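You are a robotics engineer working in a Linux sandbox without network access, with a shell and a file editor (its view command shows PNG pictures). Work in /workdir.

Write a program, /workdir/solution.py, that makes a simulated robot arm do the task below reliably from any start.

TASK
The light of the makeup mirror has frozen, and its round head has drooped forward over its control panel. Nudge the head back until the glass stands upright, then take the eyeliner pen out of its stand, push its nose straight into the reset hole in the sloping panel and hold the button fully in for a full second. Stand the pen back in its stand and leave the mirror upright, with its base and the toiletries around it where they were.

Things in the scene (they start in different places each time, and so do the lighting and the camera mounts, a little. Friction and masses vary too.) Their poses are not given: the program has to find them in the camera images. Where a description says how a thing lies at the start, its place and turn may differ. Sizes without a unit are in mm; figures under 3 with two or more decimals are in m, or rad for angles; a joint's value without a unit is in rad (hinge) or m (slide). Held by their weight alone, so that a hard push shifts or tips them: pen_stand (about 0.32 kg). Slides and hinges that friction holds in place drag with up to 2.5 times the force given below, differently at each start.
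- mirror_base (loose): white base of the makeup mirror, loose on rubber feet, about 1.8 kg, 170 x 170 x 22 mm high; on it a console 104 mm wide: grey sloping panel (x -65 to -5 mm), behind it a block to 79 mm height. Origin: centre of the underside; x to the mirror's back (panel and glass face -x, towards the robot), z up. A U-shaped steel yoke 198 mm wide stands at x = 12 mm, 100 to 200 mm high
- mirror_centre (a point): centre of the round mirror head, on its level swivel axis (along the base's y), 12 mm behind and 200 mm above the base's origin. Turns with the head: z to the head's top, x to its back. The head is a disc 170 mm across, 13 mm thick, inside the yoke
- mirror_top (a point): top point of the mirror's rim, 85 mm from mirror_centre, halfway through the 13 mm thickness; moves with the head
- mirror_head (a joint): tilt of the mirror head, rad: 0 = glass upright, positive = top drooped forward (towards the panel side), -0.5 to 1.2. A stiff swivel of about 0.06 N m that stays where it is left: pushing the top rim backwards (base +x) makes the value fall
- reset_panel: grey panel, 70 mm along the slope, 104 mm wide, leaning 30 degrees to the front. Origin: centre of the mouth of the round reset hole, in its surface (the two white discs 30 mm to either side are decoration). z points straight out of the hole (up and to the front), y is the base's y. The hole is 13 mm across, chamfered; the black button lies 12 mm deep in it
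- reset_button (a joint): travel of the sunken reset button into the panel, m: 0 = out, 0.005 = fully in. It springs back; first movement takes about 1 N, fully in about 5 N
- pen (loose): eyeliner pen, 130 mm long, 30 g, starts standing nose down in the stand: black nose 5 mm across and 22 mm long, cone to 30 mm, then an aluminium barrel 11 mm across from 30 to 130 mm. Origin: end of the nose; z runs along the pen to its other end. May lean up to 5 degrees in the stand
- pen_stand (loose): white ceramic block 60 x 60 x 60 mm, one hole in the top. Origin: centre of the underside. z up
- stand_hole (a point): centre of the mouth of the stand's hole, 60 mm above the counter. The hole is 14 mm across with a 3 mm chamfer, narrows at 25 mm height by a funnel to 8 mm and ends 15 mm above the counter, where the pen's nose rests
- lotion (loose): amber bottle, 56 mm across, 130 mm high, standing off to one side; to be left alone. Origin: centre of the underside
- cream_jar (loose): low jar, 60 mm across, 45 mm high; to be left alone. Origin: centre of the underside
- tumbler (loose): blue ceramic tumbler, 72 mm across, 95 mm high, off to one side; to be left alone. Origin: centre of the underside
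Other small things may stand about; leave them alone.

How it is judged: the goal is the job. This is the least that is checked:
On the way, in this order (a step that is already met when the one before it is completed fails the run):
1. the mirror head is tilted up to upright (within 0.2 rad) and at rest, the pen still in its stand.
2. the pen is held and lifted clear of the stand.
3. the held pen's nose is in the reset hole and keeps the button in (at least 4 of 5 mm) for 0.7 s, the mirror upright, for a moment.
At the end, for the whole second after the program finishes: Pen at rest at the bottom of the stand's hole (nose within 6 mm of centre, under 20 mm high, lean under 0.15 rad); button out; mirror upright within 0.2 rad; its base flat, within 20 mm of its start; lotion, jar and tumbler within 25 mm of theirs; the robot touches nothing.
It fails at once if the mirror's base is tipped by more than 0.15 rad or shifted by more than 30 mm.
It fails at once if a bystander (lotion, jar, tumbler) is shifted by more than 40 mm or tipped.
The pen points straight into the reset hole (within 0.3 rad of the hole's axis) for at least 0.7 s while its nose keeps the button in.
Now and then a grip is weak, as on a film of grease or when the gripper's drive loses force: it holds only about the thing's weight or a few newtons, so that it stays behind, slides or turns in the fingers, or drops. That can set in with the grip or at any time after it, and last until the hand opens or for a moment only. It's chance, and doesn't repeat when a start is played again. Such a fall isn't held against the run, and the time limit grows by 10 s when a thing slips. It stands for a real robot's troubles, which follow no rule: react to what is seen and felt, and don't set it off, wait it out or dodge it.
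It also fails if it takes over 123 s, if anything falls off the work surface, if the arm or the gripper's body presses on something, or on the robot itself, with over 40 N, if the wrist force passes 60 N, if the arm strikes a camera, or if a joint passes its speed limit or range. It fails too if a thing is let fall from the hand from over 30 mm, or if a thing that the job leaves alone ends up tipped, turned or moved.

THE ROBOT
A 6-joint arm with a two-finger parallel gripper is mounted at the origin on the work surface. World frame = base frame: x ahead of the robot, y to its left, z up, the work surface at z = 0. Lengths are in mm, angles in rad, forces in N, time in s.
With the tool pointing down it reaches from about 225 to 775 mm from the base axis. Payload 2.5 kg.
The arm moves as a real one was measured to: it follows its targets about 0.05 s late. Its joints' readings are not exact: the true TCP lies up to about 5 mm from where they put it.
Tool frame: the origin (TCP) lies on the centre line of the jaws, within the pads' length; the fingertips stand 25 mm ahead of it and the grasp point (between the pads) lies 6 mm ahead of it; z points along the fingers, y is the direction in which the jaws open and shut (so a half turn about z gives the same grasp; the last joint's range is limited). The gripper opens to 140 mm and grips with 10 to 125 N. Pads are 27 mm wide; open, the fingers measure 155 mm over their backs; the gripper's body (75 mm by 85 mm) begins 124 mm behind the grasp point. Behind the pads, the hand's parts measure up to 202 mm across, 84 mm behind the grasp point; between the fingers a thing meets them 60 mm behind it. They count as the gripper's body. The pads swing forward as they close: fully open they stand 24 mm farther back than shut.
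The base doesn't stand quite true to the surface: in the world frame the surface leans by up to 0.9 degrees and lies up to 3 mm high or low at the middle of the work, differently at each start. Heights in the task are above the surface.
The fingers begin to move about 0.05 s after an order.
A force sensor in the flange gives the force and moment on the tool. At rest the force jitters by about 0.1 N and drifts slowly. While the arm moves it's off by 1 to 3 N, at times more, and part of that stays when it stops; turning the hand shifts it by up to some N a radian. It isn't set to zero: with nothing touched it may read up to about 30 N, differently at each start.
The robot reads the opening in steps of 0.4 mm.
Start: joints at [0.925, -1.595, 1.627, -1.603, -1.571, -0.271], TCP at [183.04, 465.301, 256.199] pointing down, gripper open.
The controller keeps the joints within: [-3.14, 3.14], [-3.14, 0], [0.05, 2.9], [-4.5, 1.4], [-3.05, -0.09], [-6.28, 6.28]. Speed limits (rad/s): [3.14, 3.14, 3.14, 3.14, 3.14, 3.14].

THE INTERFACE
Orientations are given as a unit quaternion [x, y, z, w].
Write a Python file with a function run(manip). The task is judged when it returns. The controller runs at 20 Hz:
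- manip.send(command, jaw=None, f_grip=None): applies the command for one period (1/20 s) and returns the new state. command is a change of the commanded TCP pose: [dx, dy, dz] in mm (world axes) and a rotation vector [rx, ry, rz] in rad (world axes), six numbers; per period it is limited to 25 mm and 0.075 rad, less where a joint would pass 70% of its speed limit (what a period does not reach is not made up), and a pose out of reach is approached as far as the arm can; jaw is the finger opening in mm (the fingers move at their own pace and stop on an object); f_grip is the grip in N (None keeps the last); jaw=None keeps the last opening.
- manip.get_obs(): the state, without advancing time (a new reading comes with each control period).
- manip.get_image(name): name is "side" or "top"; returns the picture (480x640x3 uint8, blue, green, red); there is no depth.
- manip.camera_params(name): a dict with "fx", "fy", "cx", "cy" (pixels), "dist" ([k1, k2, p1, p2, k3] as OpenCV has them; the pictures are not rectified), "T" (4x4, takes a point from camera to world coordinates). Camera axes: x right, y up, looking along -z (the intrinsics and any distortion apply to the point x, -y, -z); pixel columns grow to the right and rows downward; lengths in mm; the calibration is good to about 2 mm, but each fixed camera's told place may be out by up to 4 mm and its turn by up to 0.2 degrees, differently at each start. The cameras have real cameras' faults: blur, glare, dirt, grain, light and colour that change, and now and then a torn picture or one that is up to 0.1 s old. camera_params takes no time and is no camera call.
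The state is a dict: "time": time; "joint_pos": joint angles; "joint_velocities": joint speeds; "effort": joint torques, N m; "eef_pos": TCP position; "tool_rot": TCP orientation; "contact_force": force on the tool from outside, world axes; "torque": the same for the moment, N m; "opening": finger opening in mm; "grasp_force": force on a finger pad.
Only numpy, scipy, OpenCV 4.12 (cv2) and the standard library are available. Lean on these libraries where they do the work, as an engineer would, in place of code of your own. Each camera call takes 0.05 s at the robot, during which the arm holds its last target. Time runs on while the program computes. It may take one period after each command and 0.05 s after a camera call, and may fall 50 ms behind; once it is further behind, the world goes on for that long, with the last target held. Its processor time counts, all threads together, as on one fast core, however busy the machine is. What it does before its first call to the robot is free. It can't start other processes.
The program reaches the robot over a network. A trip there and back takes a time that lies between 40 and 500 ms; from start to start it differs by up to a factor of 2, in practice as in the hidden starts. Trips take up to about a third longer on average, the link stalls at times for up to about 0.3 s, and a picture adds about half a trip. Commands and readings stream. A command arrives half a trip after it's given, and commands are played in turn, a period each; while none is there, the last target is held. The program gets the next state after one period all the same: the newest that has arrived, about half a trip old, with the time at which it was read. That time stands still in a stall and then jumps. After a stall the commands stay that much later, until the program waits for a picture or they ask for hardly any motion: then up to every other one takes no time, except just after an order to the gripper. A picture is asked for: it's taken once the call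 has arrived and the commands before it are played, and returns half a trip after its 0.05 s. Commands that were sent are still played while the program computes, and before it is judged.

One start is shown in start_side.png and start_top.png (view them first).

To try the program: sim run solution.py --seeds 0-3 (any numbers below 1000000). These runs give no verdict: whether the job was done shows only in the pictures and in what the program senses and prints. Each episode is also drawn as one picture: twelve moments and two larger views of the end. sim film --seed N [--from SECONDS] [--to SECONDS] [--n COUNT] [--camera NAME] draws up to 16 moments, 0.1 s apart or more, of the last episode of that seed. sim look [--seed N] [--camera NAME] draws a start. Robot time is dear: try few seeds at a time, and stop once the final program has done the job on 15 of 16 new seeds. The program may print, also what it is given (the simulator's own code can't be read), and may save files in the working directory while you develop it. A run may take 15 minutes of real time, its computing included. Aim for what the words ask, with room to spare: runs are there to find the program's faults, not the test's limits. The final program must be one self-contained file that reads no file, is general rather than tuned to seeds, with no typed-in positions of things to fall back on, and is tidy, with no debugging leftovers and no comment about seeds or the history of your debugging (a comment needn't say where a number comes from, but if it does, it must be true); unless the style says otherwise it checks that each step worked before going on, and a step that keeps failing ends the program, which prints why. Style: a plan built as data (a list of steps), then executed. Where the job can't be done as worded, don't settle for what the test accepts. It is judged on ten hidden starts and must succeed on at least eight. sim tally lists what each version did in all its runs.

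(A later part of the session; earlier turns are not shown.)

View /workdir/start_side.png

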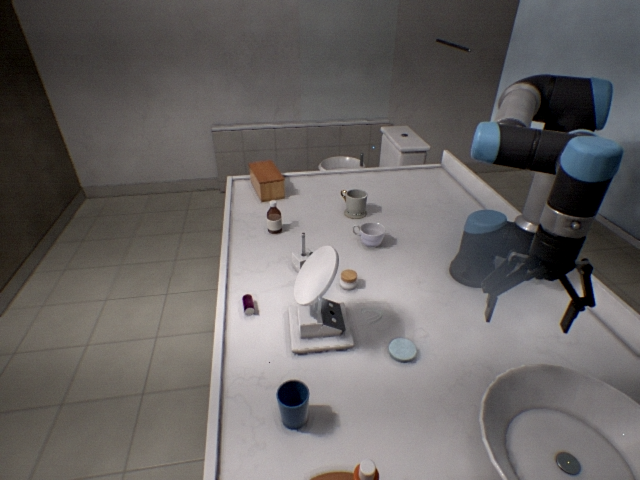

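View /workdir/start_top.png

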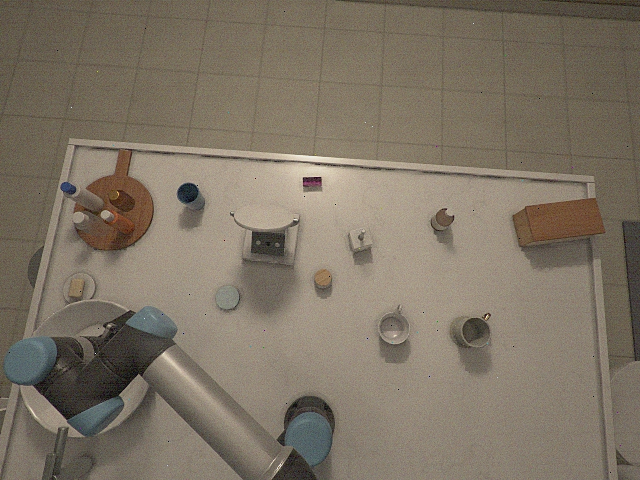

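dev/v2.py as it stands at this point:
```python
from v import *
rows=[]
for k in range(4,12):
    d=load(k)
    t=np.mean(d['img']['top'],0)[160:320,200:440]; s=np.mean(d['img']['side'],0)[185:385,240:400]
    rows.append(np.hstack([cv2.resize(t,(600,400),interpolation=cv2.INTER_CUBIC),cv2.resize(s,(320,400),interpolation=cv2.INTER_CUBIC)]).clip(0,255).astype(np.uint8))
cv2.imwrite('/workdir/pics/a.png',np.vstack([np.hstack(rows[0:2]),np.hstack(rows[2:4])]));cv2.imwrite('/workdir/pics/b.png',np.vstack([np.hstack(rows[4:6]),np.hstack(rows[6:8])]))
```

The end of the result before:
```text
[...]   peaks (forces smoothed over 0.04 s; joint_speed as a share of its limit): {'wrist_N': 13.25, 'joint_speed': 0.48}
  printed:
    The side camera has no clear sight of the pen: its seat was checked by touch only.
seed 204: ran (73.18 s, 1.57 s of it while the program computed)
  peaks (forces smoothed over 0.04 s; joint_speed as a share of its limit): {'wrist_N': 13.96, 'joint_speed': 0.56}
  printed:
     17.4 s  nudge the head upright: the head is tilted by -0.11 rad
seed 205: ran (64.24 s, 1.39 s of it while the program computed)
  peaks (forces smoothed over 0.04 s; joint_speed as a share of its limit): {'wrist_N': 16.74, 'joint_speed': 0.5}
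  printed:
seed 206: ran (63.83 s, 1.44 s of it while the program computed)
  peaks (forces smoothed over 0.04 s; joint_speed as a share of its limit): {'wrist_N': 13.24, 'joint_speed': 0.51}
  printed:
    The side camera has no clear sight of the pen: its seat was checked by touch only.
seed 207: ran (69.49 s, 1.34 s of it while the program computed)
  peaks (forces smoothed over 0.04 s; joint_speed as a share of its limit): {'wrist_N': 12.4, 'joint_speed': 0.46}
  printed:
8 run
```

```bash
cd /workdir; grep -c 'check the mirror and the pen: done' dev/final1.txt; grep -A14 'seed 200: ran' dev/final1.txt | tail -12; sim tally | tail -2; cat > dev/ends.py <<'E'
import cv2,numpy as np,re,sys
T=[]
for s,f in re.findall(r'seed (\d+) drawn, picture: (\S+)',open(sys.argv[1]).read()):
    im=cv2.imread(f); a=cv2.resize(im[675+165:675+345,600+215:600+385],None,fx=2.6,fy=2.6,interpolation=cv2.INTER_CUBIC); b=cv2.resize(im[675+150:675+270,190:410],(a.shape[1],241),interpolation=cv2.INTER_CUBIC)
    t=np.vstack([a,b]); cv2.putText(t,s,(5,25),0,.9,(0,0,255),2); T.append(t)
T+=[T[0]*0]*(-len(T)%4); cv2.imwrite('/workdir/pics/a.png',np.vstack([np.hstack(T[i:i+4]) for i in range(0,len(T),4)]))
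E
python3 dev/ends.py dev/final1.txt
```

View /workdir/pics/a.png

```text
8
      1.7 s  find the mirror and the stand: done
      9.2 s  register the cameras to the hand: done
     19.0 s  nudge the head upright: done
     29.5 s  take the pen from its stand: done
     34.5 s  aim the pen: the grip has weakened
     52.9 s  stand the pen in its stand: done
     57.3 s  take the pen from its stand: done
     62.5 s  aim the pen: done
     73.6 s  hold the reset button in: done
     91.3 s  stand the pen in its stand: done
    The side camera has no clear sight of the pen: its seat was checked by touch only.
     95.1 s  check the mirror and the pen: done
version 15, dev/dbg.py: 1 runs, on seeds 10; peak wrist force 15 N, highest fall 0 mm, largest shift of a thing to be left alone 0 mm
version 16, solution.py as it stands: 8 runs, on seeds 200-207; peak wrist force 17 N, highest fall 0 mm, largest shift of a thing to be left alone 1 mm
```

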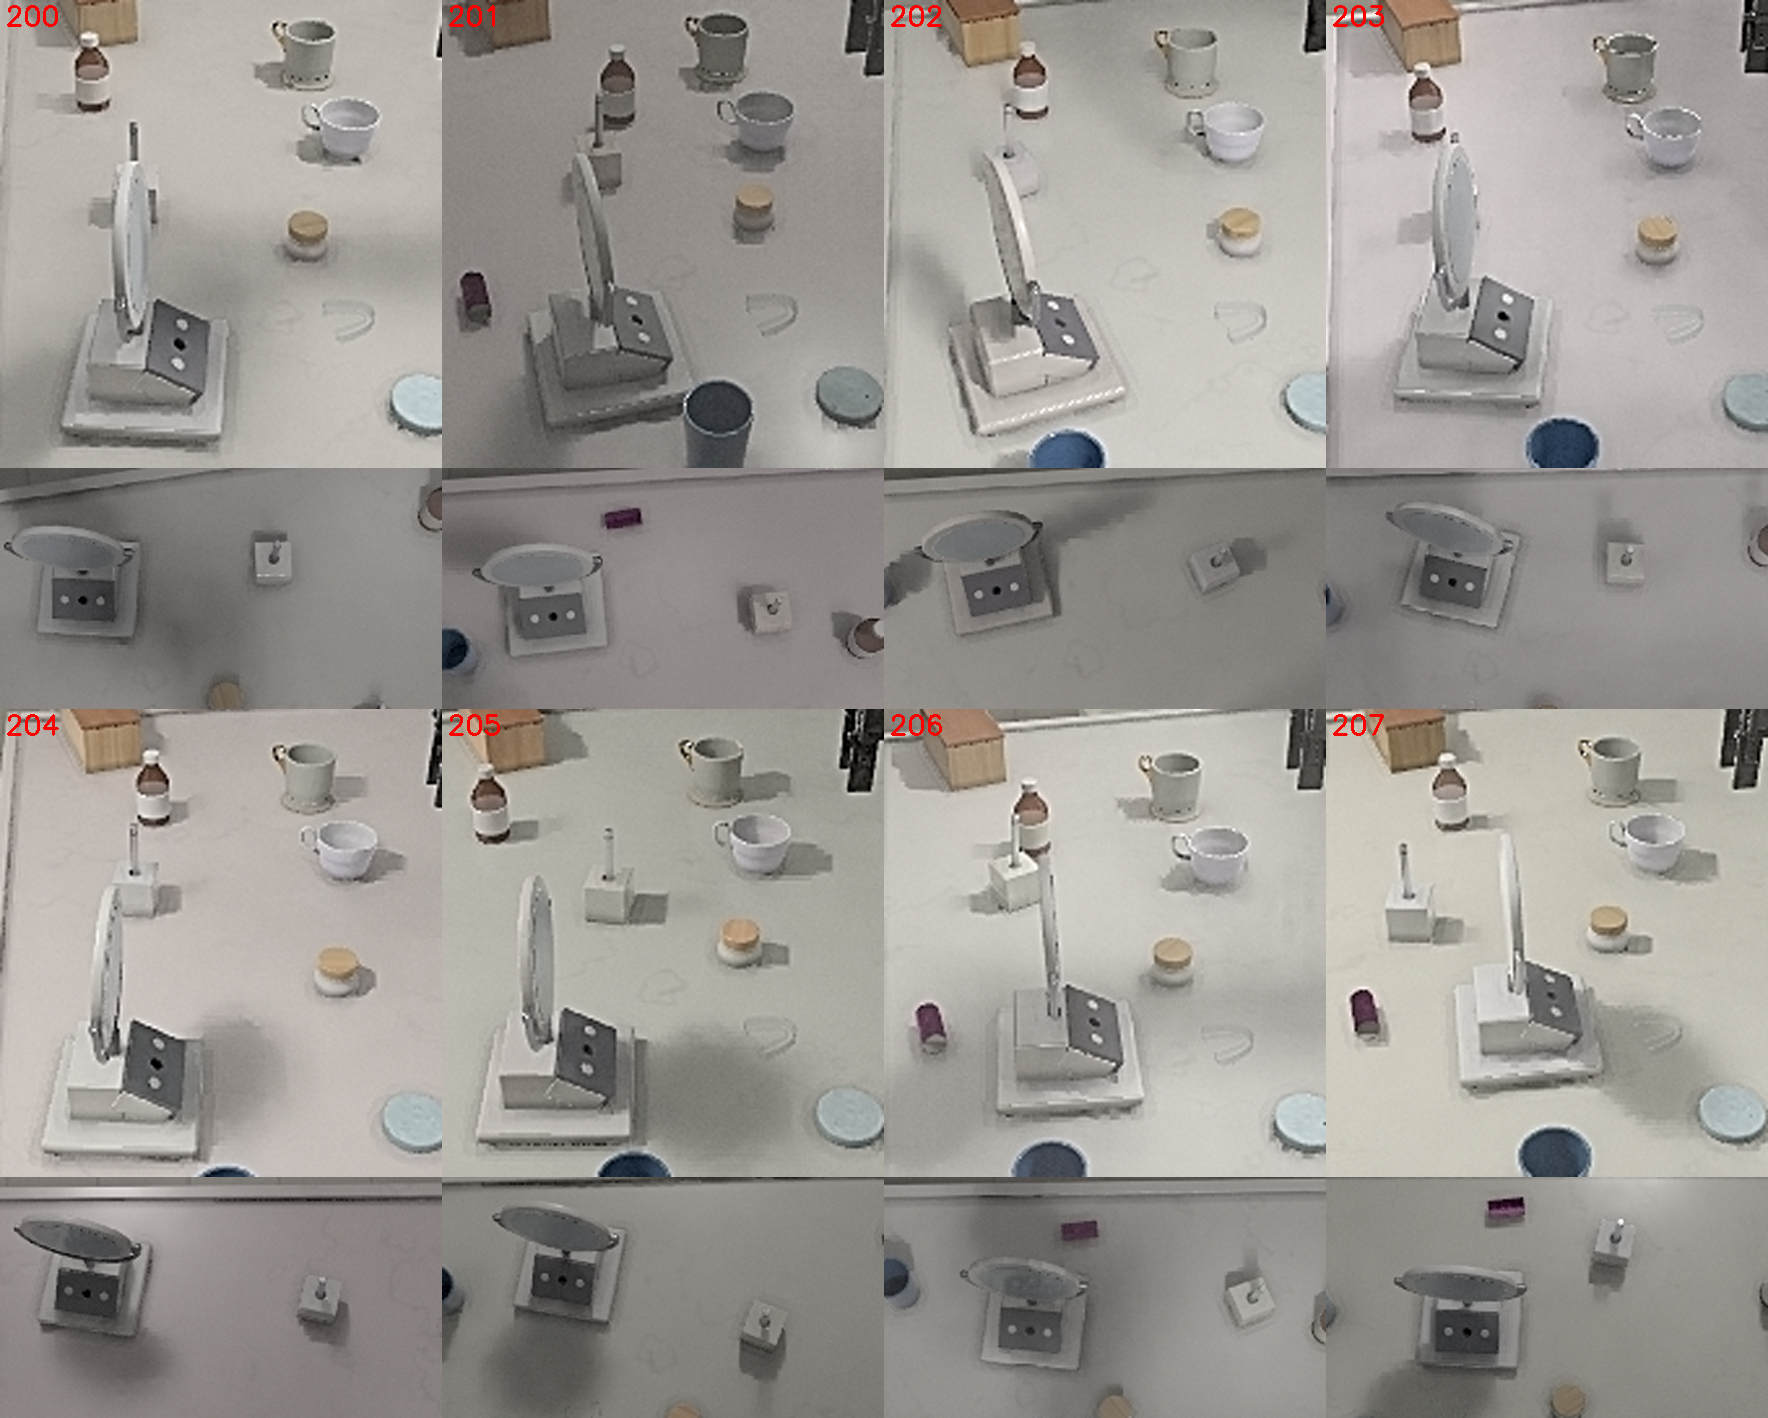

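```bash
cd /workdir; sim run solution.py --seeds 208-215 | tee dev/final2.txt | grep -v -e drawn -e ': done' -e printed; grep -c 'check the mirror and the pen: done' dev/final2.txt; sim tally | tail -1; python3 dev/ends.py dev/final2.txt
```

View /workdir/pics/a.png

```text
seed 208: ran (69.83 s, 1.77 s of it while the program computed)
  peaks (forces smoothed over 0.04 s; joint_speed as a share of its limit): {'wrist_N': 13.83, 'joint_speed': 0.57}
    The side camera has no clear sight of the pen: its seat was checked by touch only.
seed 209: ran (73.03 s, 2.05 s of it while the program computed)
  peaks (forces smoothed over 0.04 s; joint_speed as a share of its limit): {'wrist_N': 15.19, 'joint_speed': 0.52}
seed 210: ran (87.26 s, 2.39 s of it while the program computed)
  peaks (forces smoothed over 0.04 s; joint_speed as a share of its limit): {'wrist_N': 15.15, 'joint_speed': 0.45}
     60.9 s  check the mirror and the pen: the pen was let go without the bottom of the stand being felt
seed 211: ran (51.36 s, 1.23 s of it while the program computed)
  peaks (forces smoothed over 0.04 s; joint_speed as a share of its limit): {'wrist_N': 6.62, 'joint_speed': 0.45}
     18.9 s  nudge the head upright: the head is tilted by -0.40 rad
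     28.8 s  nudge the head upright: the head is tilted by -0.37 rad
     38.7 s  nudge the head upright: the head is tilted by -0.50 rad
     48.8 s  nudge the head upright: the head is tilted by -0.36 rad
    Giving up: could not nudge the head upright, because the head is tilted by -0.36 rad.
seed 212: ran (73.93 s, 1.76 s of it while the program computed)
  peaks (forces smoothed over 0.04 s; joint_speed as a share of its limit): {'wrist_N': 14.84, 'joint_speed': 0.43}
seed 213: ran (72.09 s, 1.04 s of it while the program computed)
  peaks (forces smoothed over 0.04 s; joint_speed as a share of its limit): {'wrist_N': 14.35, 'joint_speed': 0.47}
seed 214: ran (70.11 s, 1.56 s of it while the program computed)
  peaks (forces smoothed over 0.04 s; joint_speed as a share of its limit): {'wrist_N': 13.49, 'joint_speed': 0.49}
    The side camera has no clear sight of the pen: its seat was checked by touch only.
seed 215: ran (62.41 s, 1.53 s of it while the program computed)
  peaks (forces smoothed over 0.04 s; joint_speed as a share of its limit): {'wrist_N': 12.8, 'joint_speed': 0.47}
    The side camera has no clear sight of the pen: its seat was checked by touch only.
8 run
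7
version 16, solution.py as it stands: 16 runs, on seeds 200-215; peak wrist force 17 N, highest fall 10 mm, largest shift of a thing to be left alone 1 mm
```

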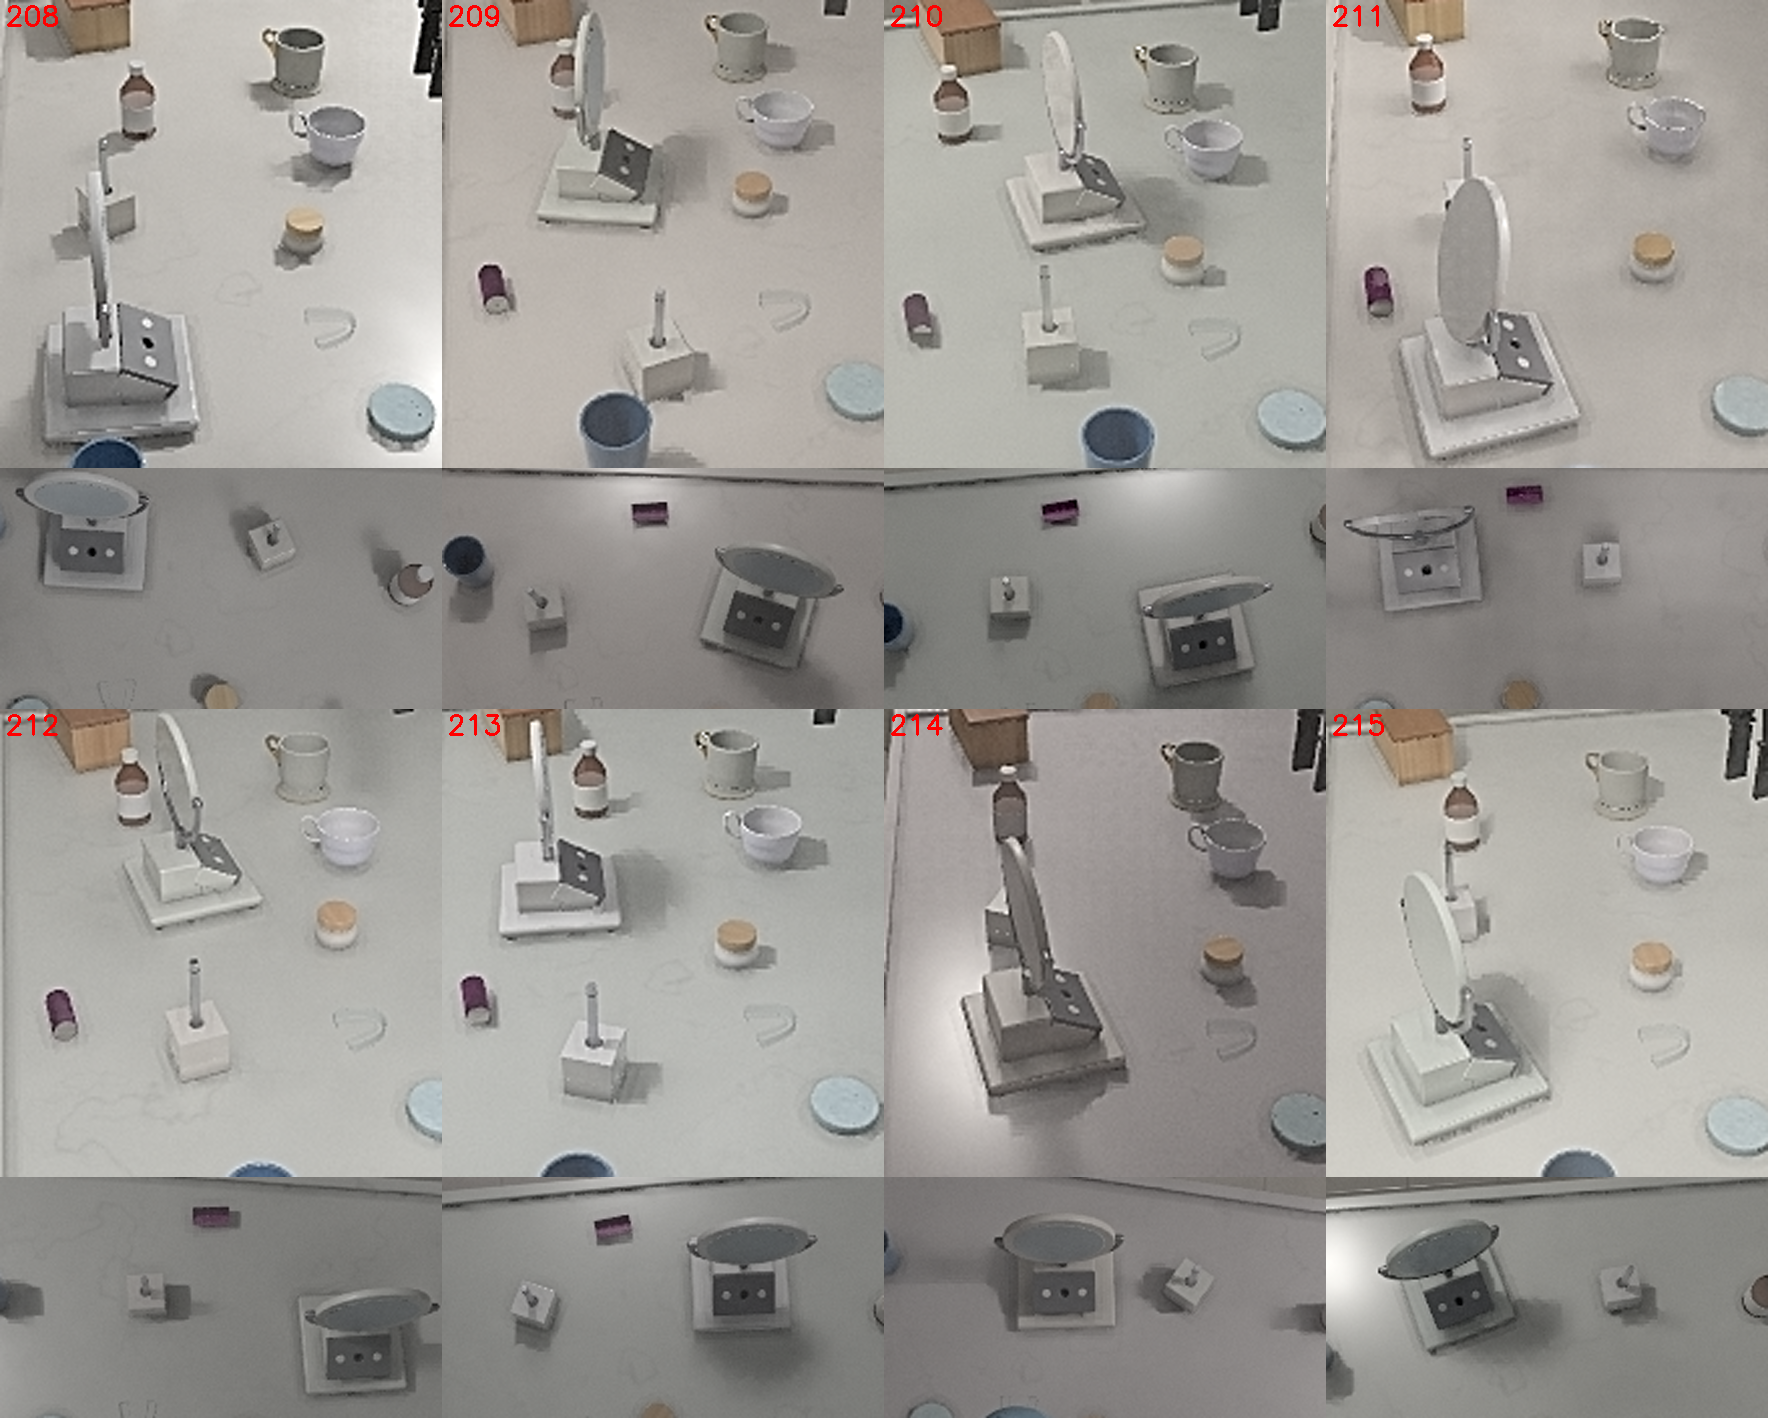

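```bash
cd /workdir; sim film --seed 211 --from 0 --to 45 --n 16 --camera top; sim film --seed 210 --from 52 --to 86 --n 16 --camera side; grep -A13 'seed 210: ran' dev/final2.txt | tail -11; sim tally; grep -n -i -E 'seed|debug|open\(|pickle' solution.py
```

```text
picture: /workdir/pics/part_2_211.png
picture: /workdir/pics/part_3_210.png
      1.7 s  find the mirror and the stand: done
      9.5 s  register the cameras to the hand: done
     18.7 s  nudge the head upright: done
     28.2 s  take the pen from its stand: done
     33.3 s  aim the pen: done
     43.2 s  hold the reset button in: done
     60.9 s  stand the pen in its stand: done
     60.9 s  check the mirror and the pen: the pen was let go without the bottom of the stand being felt
     65.3 s  take the pen from its stand: done
     81.1 s  stand the pen in its stand: done
     84.6 s  check the mirror and the pen: done
versions 1-4: 15 runs
version 5, dev/dbg.py: 6 runs, on seeds 2-7; peak wrist force 16 N, highest fall 0 mm, largest shift of a thing to be left alone 1 mm
version 6, dev/dbg.py: 1 runs, on seeds 6; peak wrist force 12 N, highest fall 0 mm, largest shift of a thing to be left alone 0 mm
version 7, dev/dbg.py: 3 runs, on seeds 8-10; peak wrist force 7 N, highest fall 86 mm, largest shift of a thing to be left alone 1 mm
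version 8, dev/dbg.py: 2 runs, on seeds 10-11; peak wrist force 62 N, highest fall 115 mm, largest shift of a thing to be left alone 2 mm
version 9, dev/dbg.py: 1 runs, on seeds 10; peak wrist force 24 N, highest fall 66 mm, largest shift of a thing to be left alone 53 mm
version 10, dev/m.py: 1 runs, on seeds 10; peak wrist force 1 N, highest fall 0 mm, largest shift of a thing to be left alone 0 mm
version 11, dev/dbg.py: 2 runs, on seeds 10-11; peak wrist force 43 N, highest fall 283 mm, largest shift of a thing to be left alone 0 mm
version 12, dev/dbg.py: 6 runs, on seeds 11-16; peak wrist force 65 N, highest fall 0 mm, largest shift of a thing to be left alone 7 mm
version 13, dev/cap.py: 25 runs, on seeds 15,100-123; peak wrist force 0 N, highest fall 0 mm, largest shift of a thing to be left alone 1 mm
version 14, dev/dbg.py: 1 runs, on seeds 15; peak wrist force 20 N, highest fall 0 mm, largest shift of a thing to be left alone 0 mm
version 15, dev/dbg.py: 1 runs, on seeds 10; peak wrist force 15 N, highest fall 0 mm, largest shift of a thing to be left alone 0 mm
version 16, solution.py as it stands: 16 runs, on seeds 200-215; peak wrist force 17 N, highest fall 10 mm, largest shift of a thing to be left alone 1 mm
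```

View /workdir/pics/part_2_211.png

View /workdir/pics/part_3_210.png

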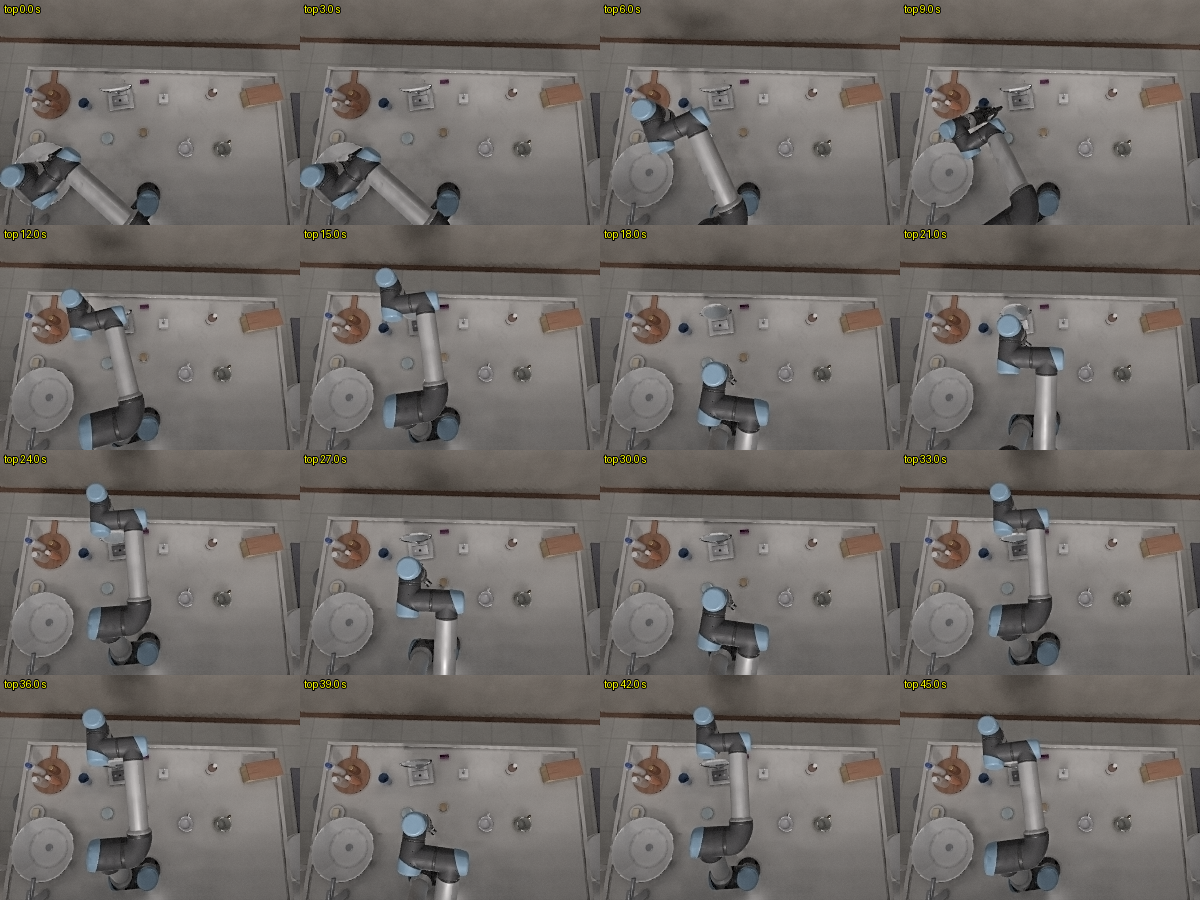

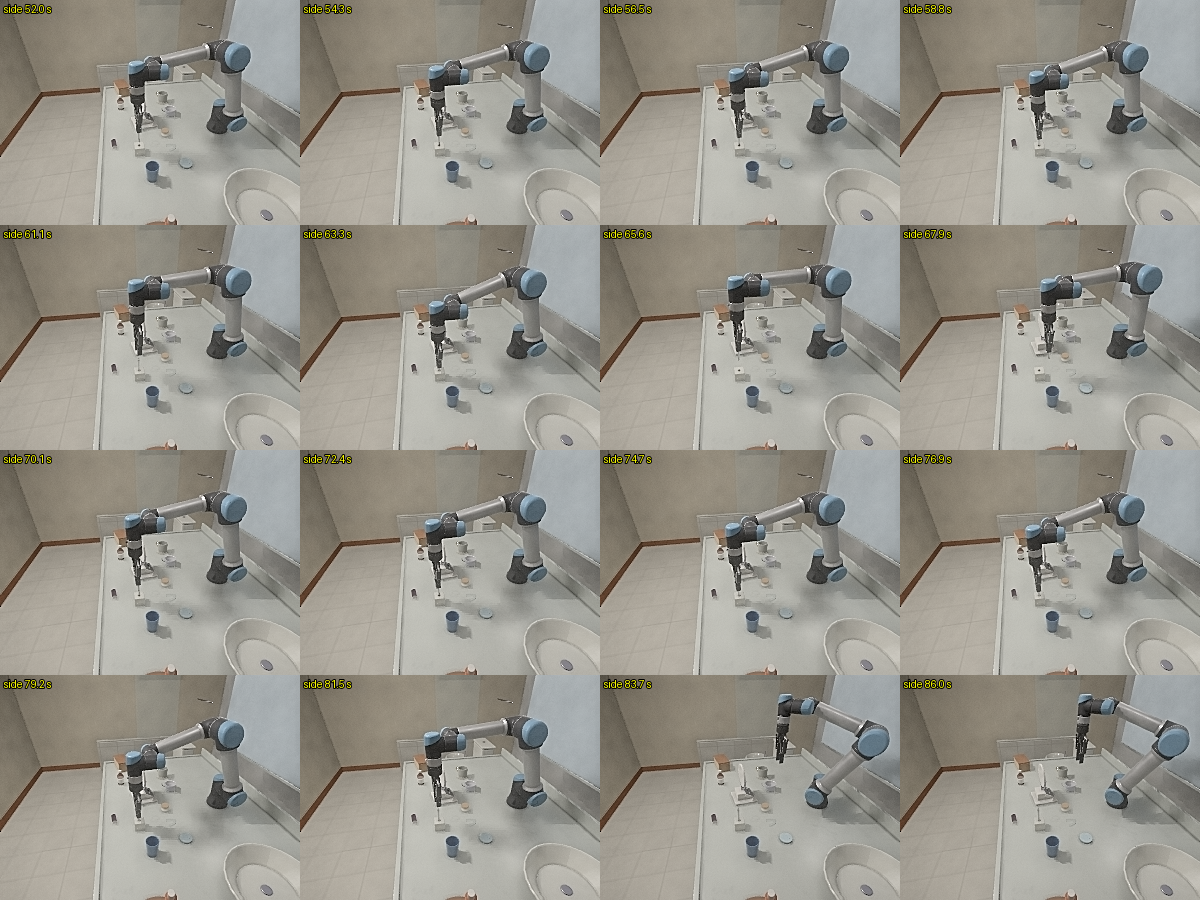

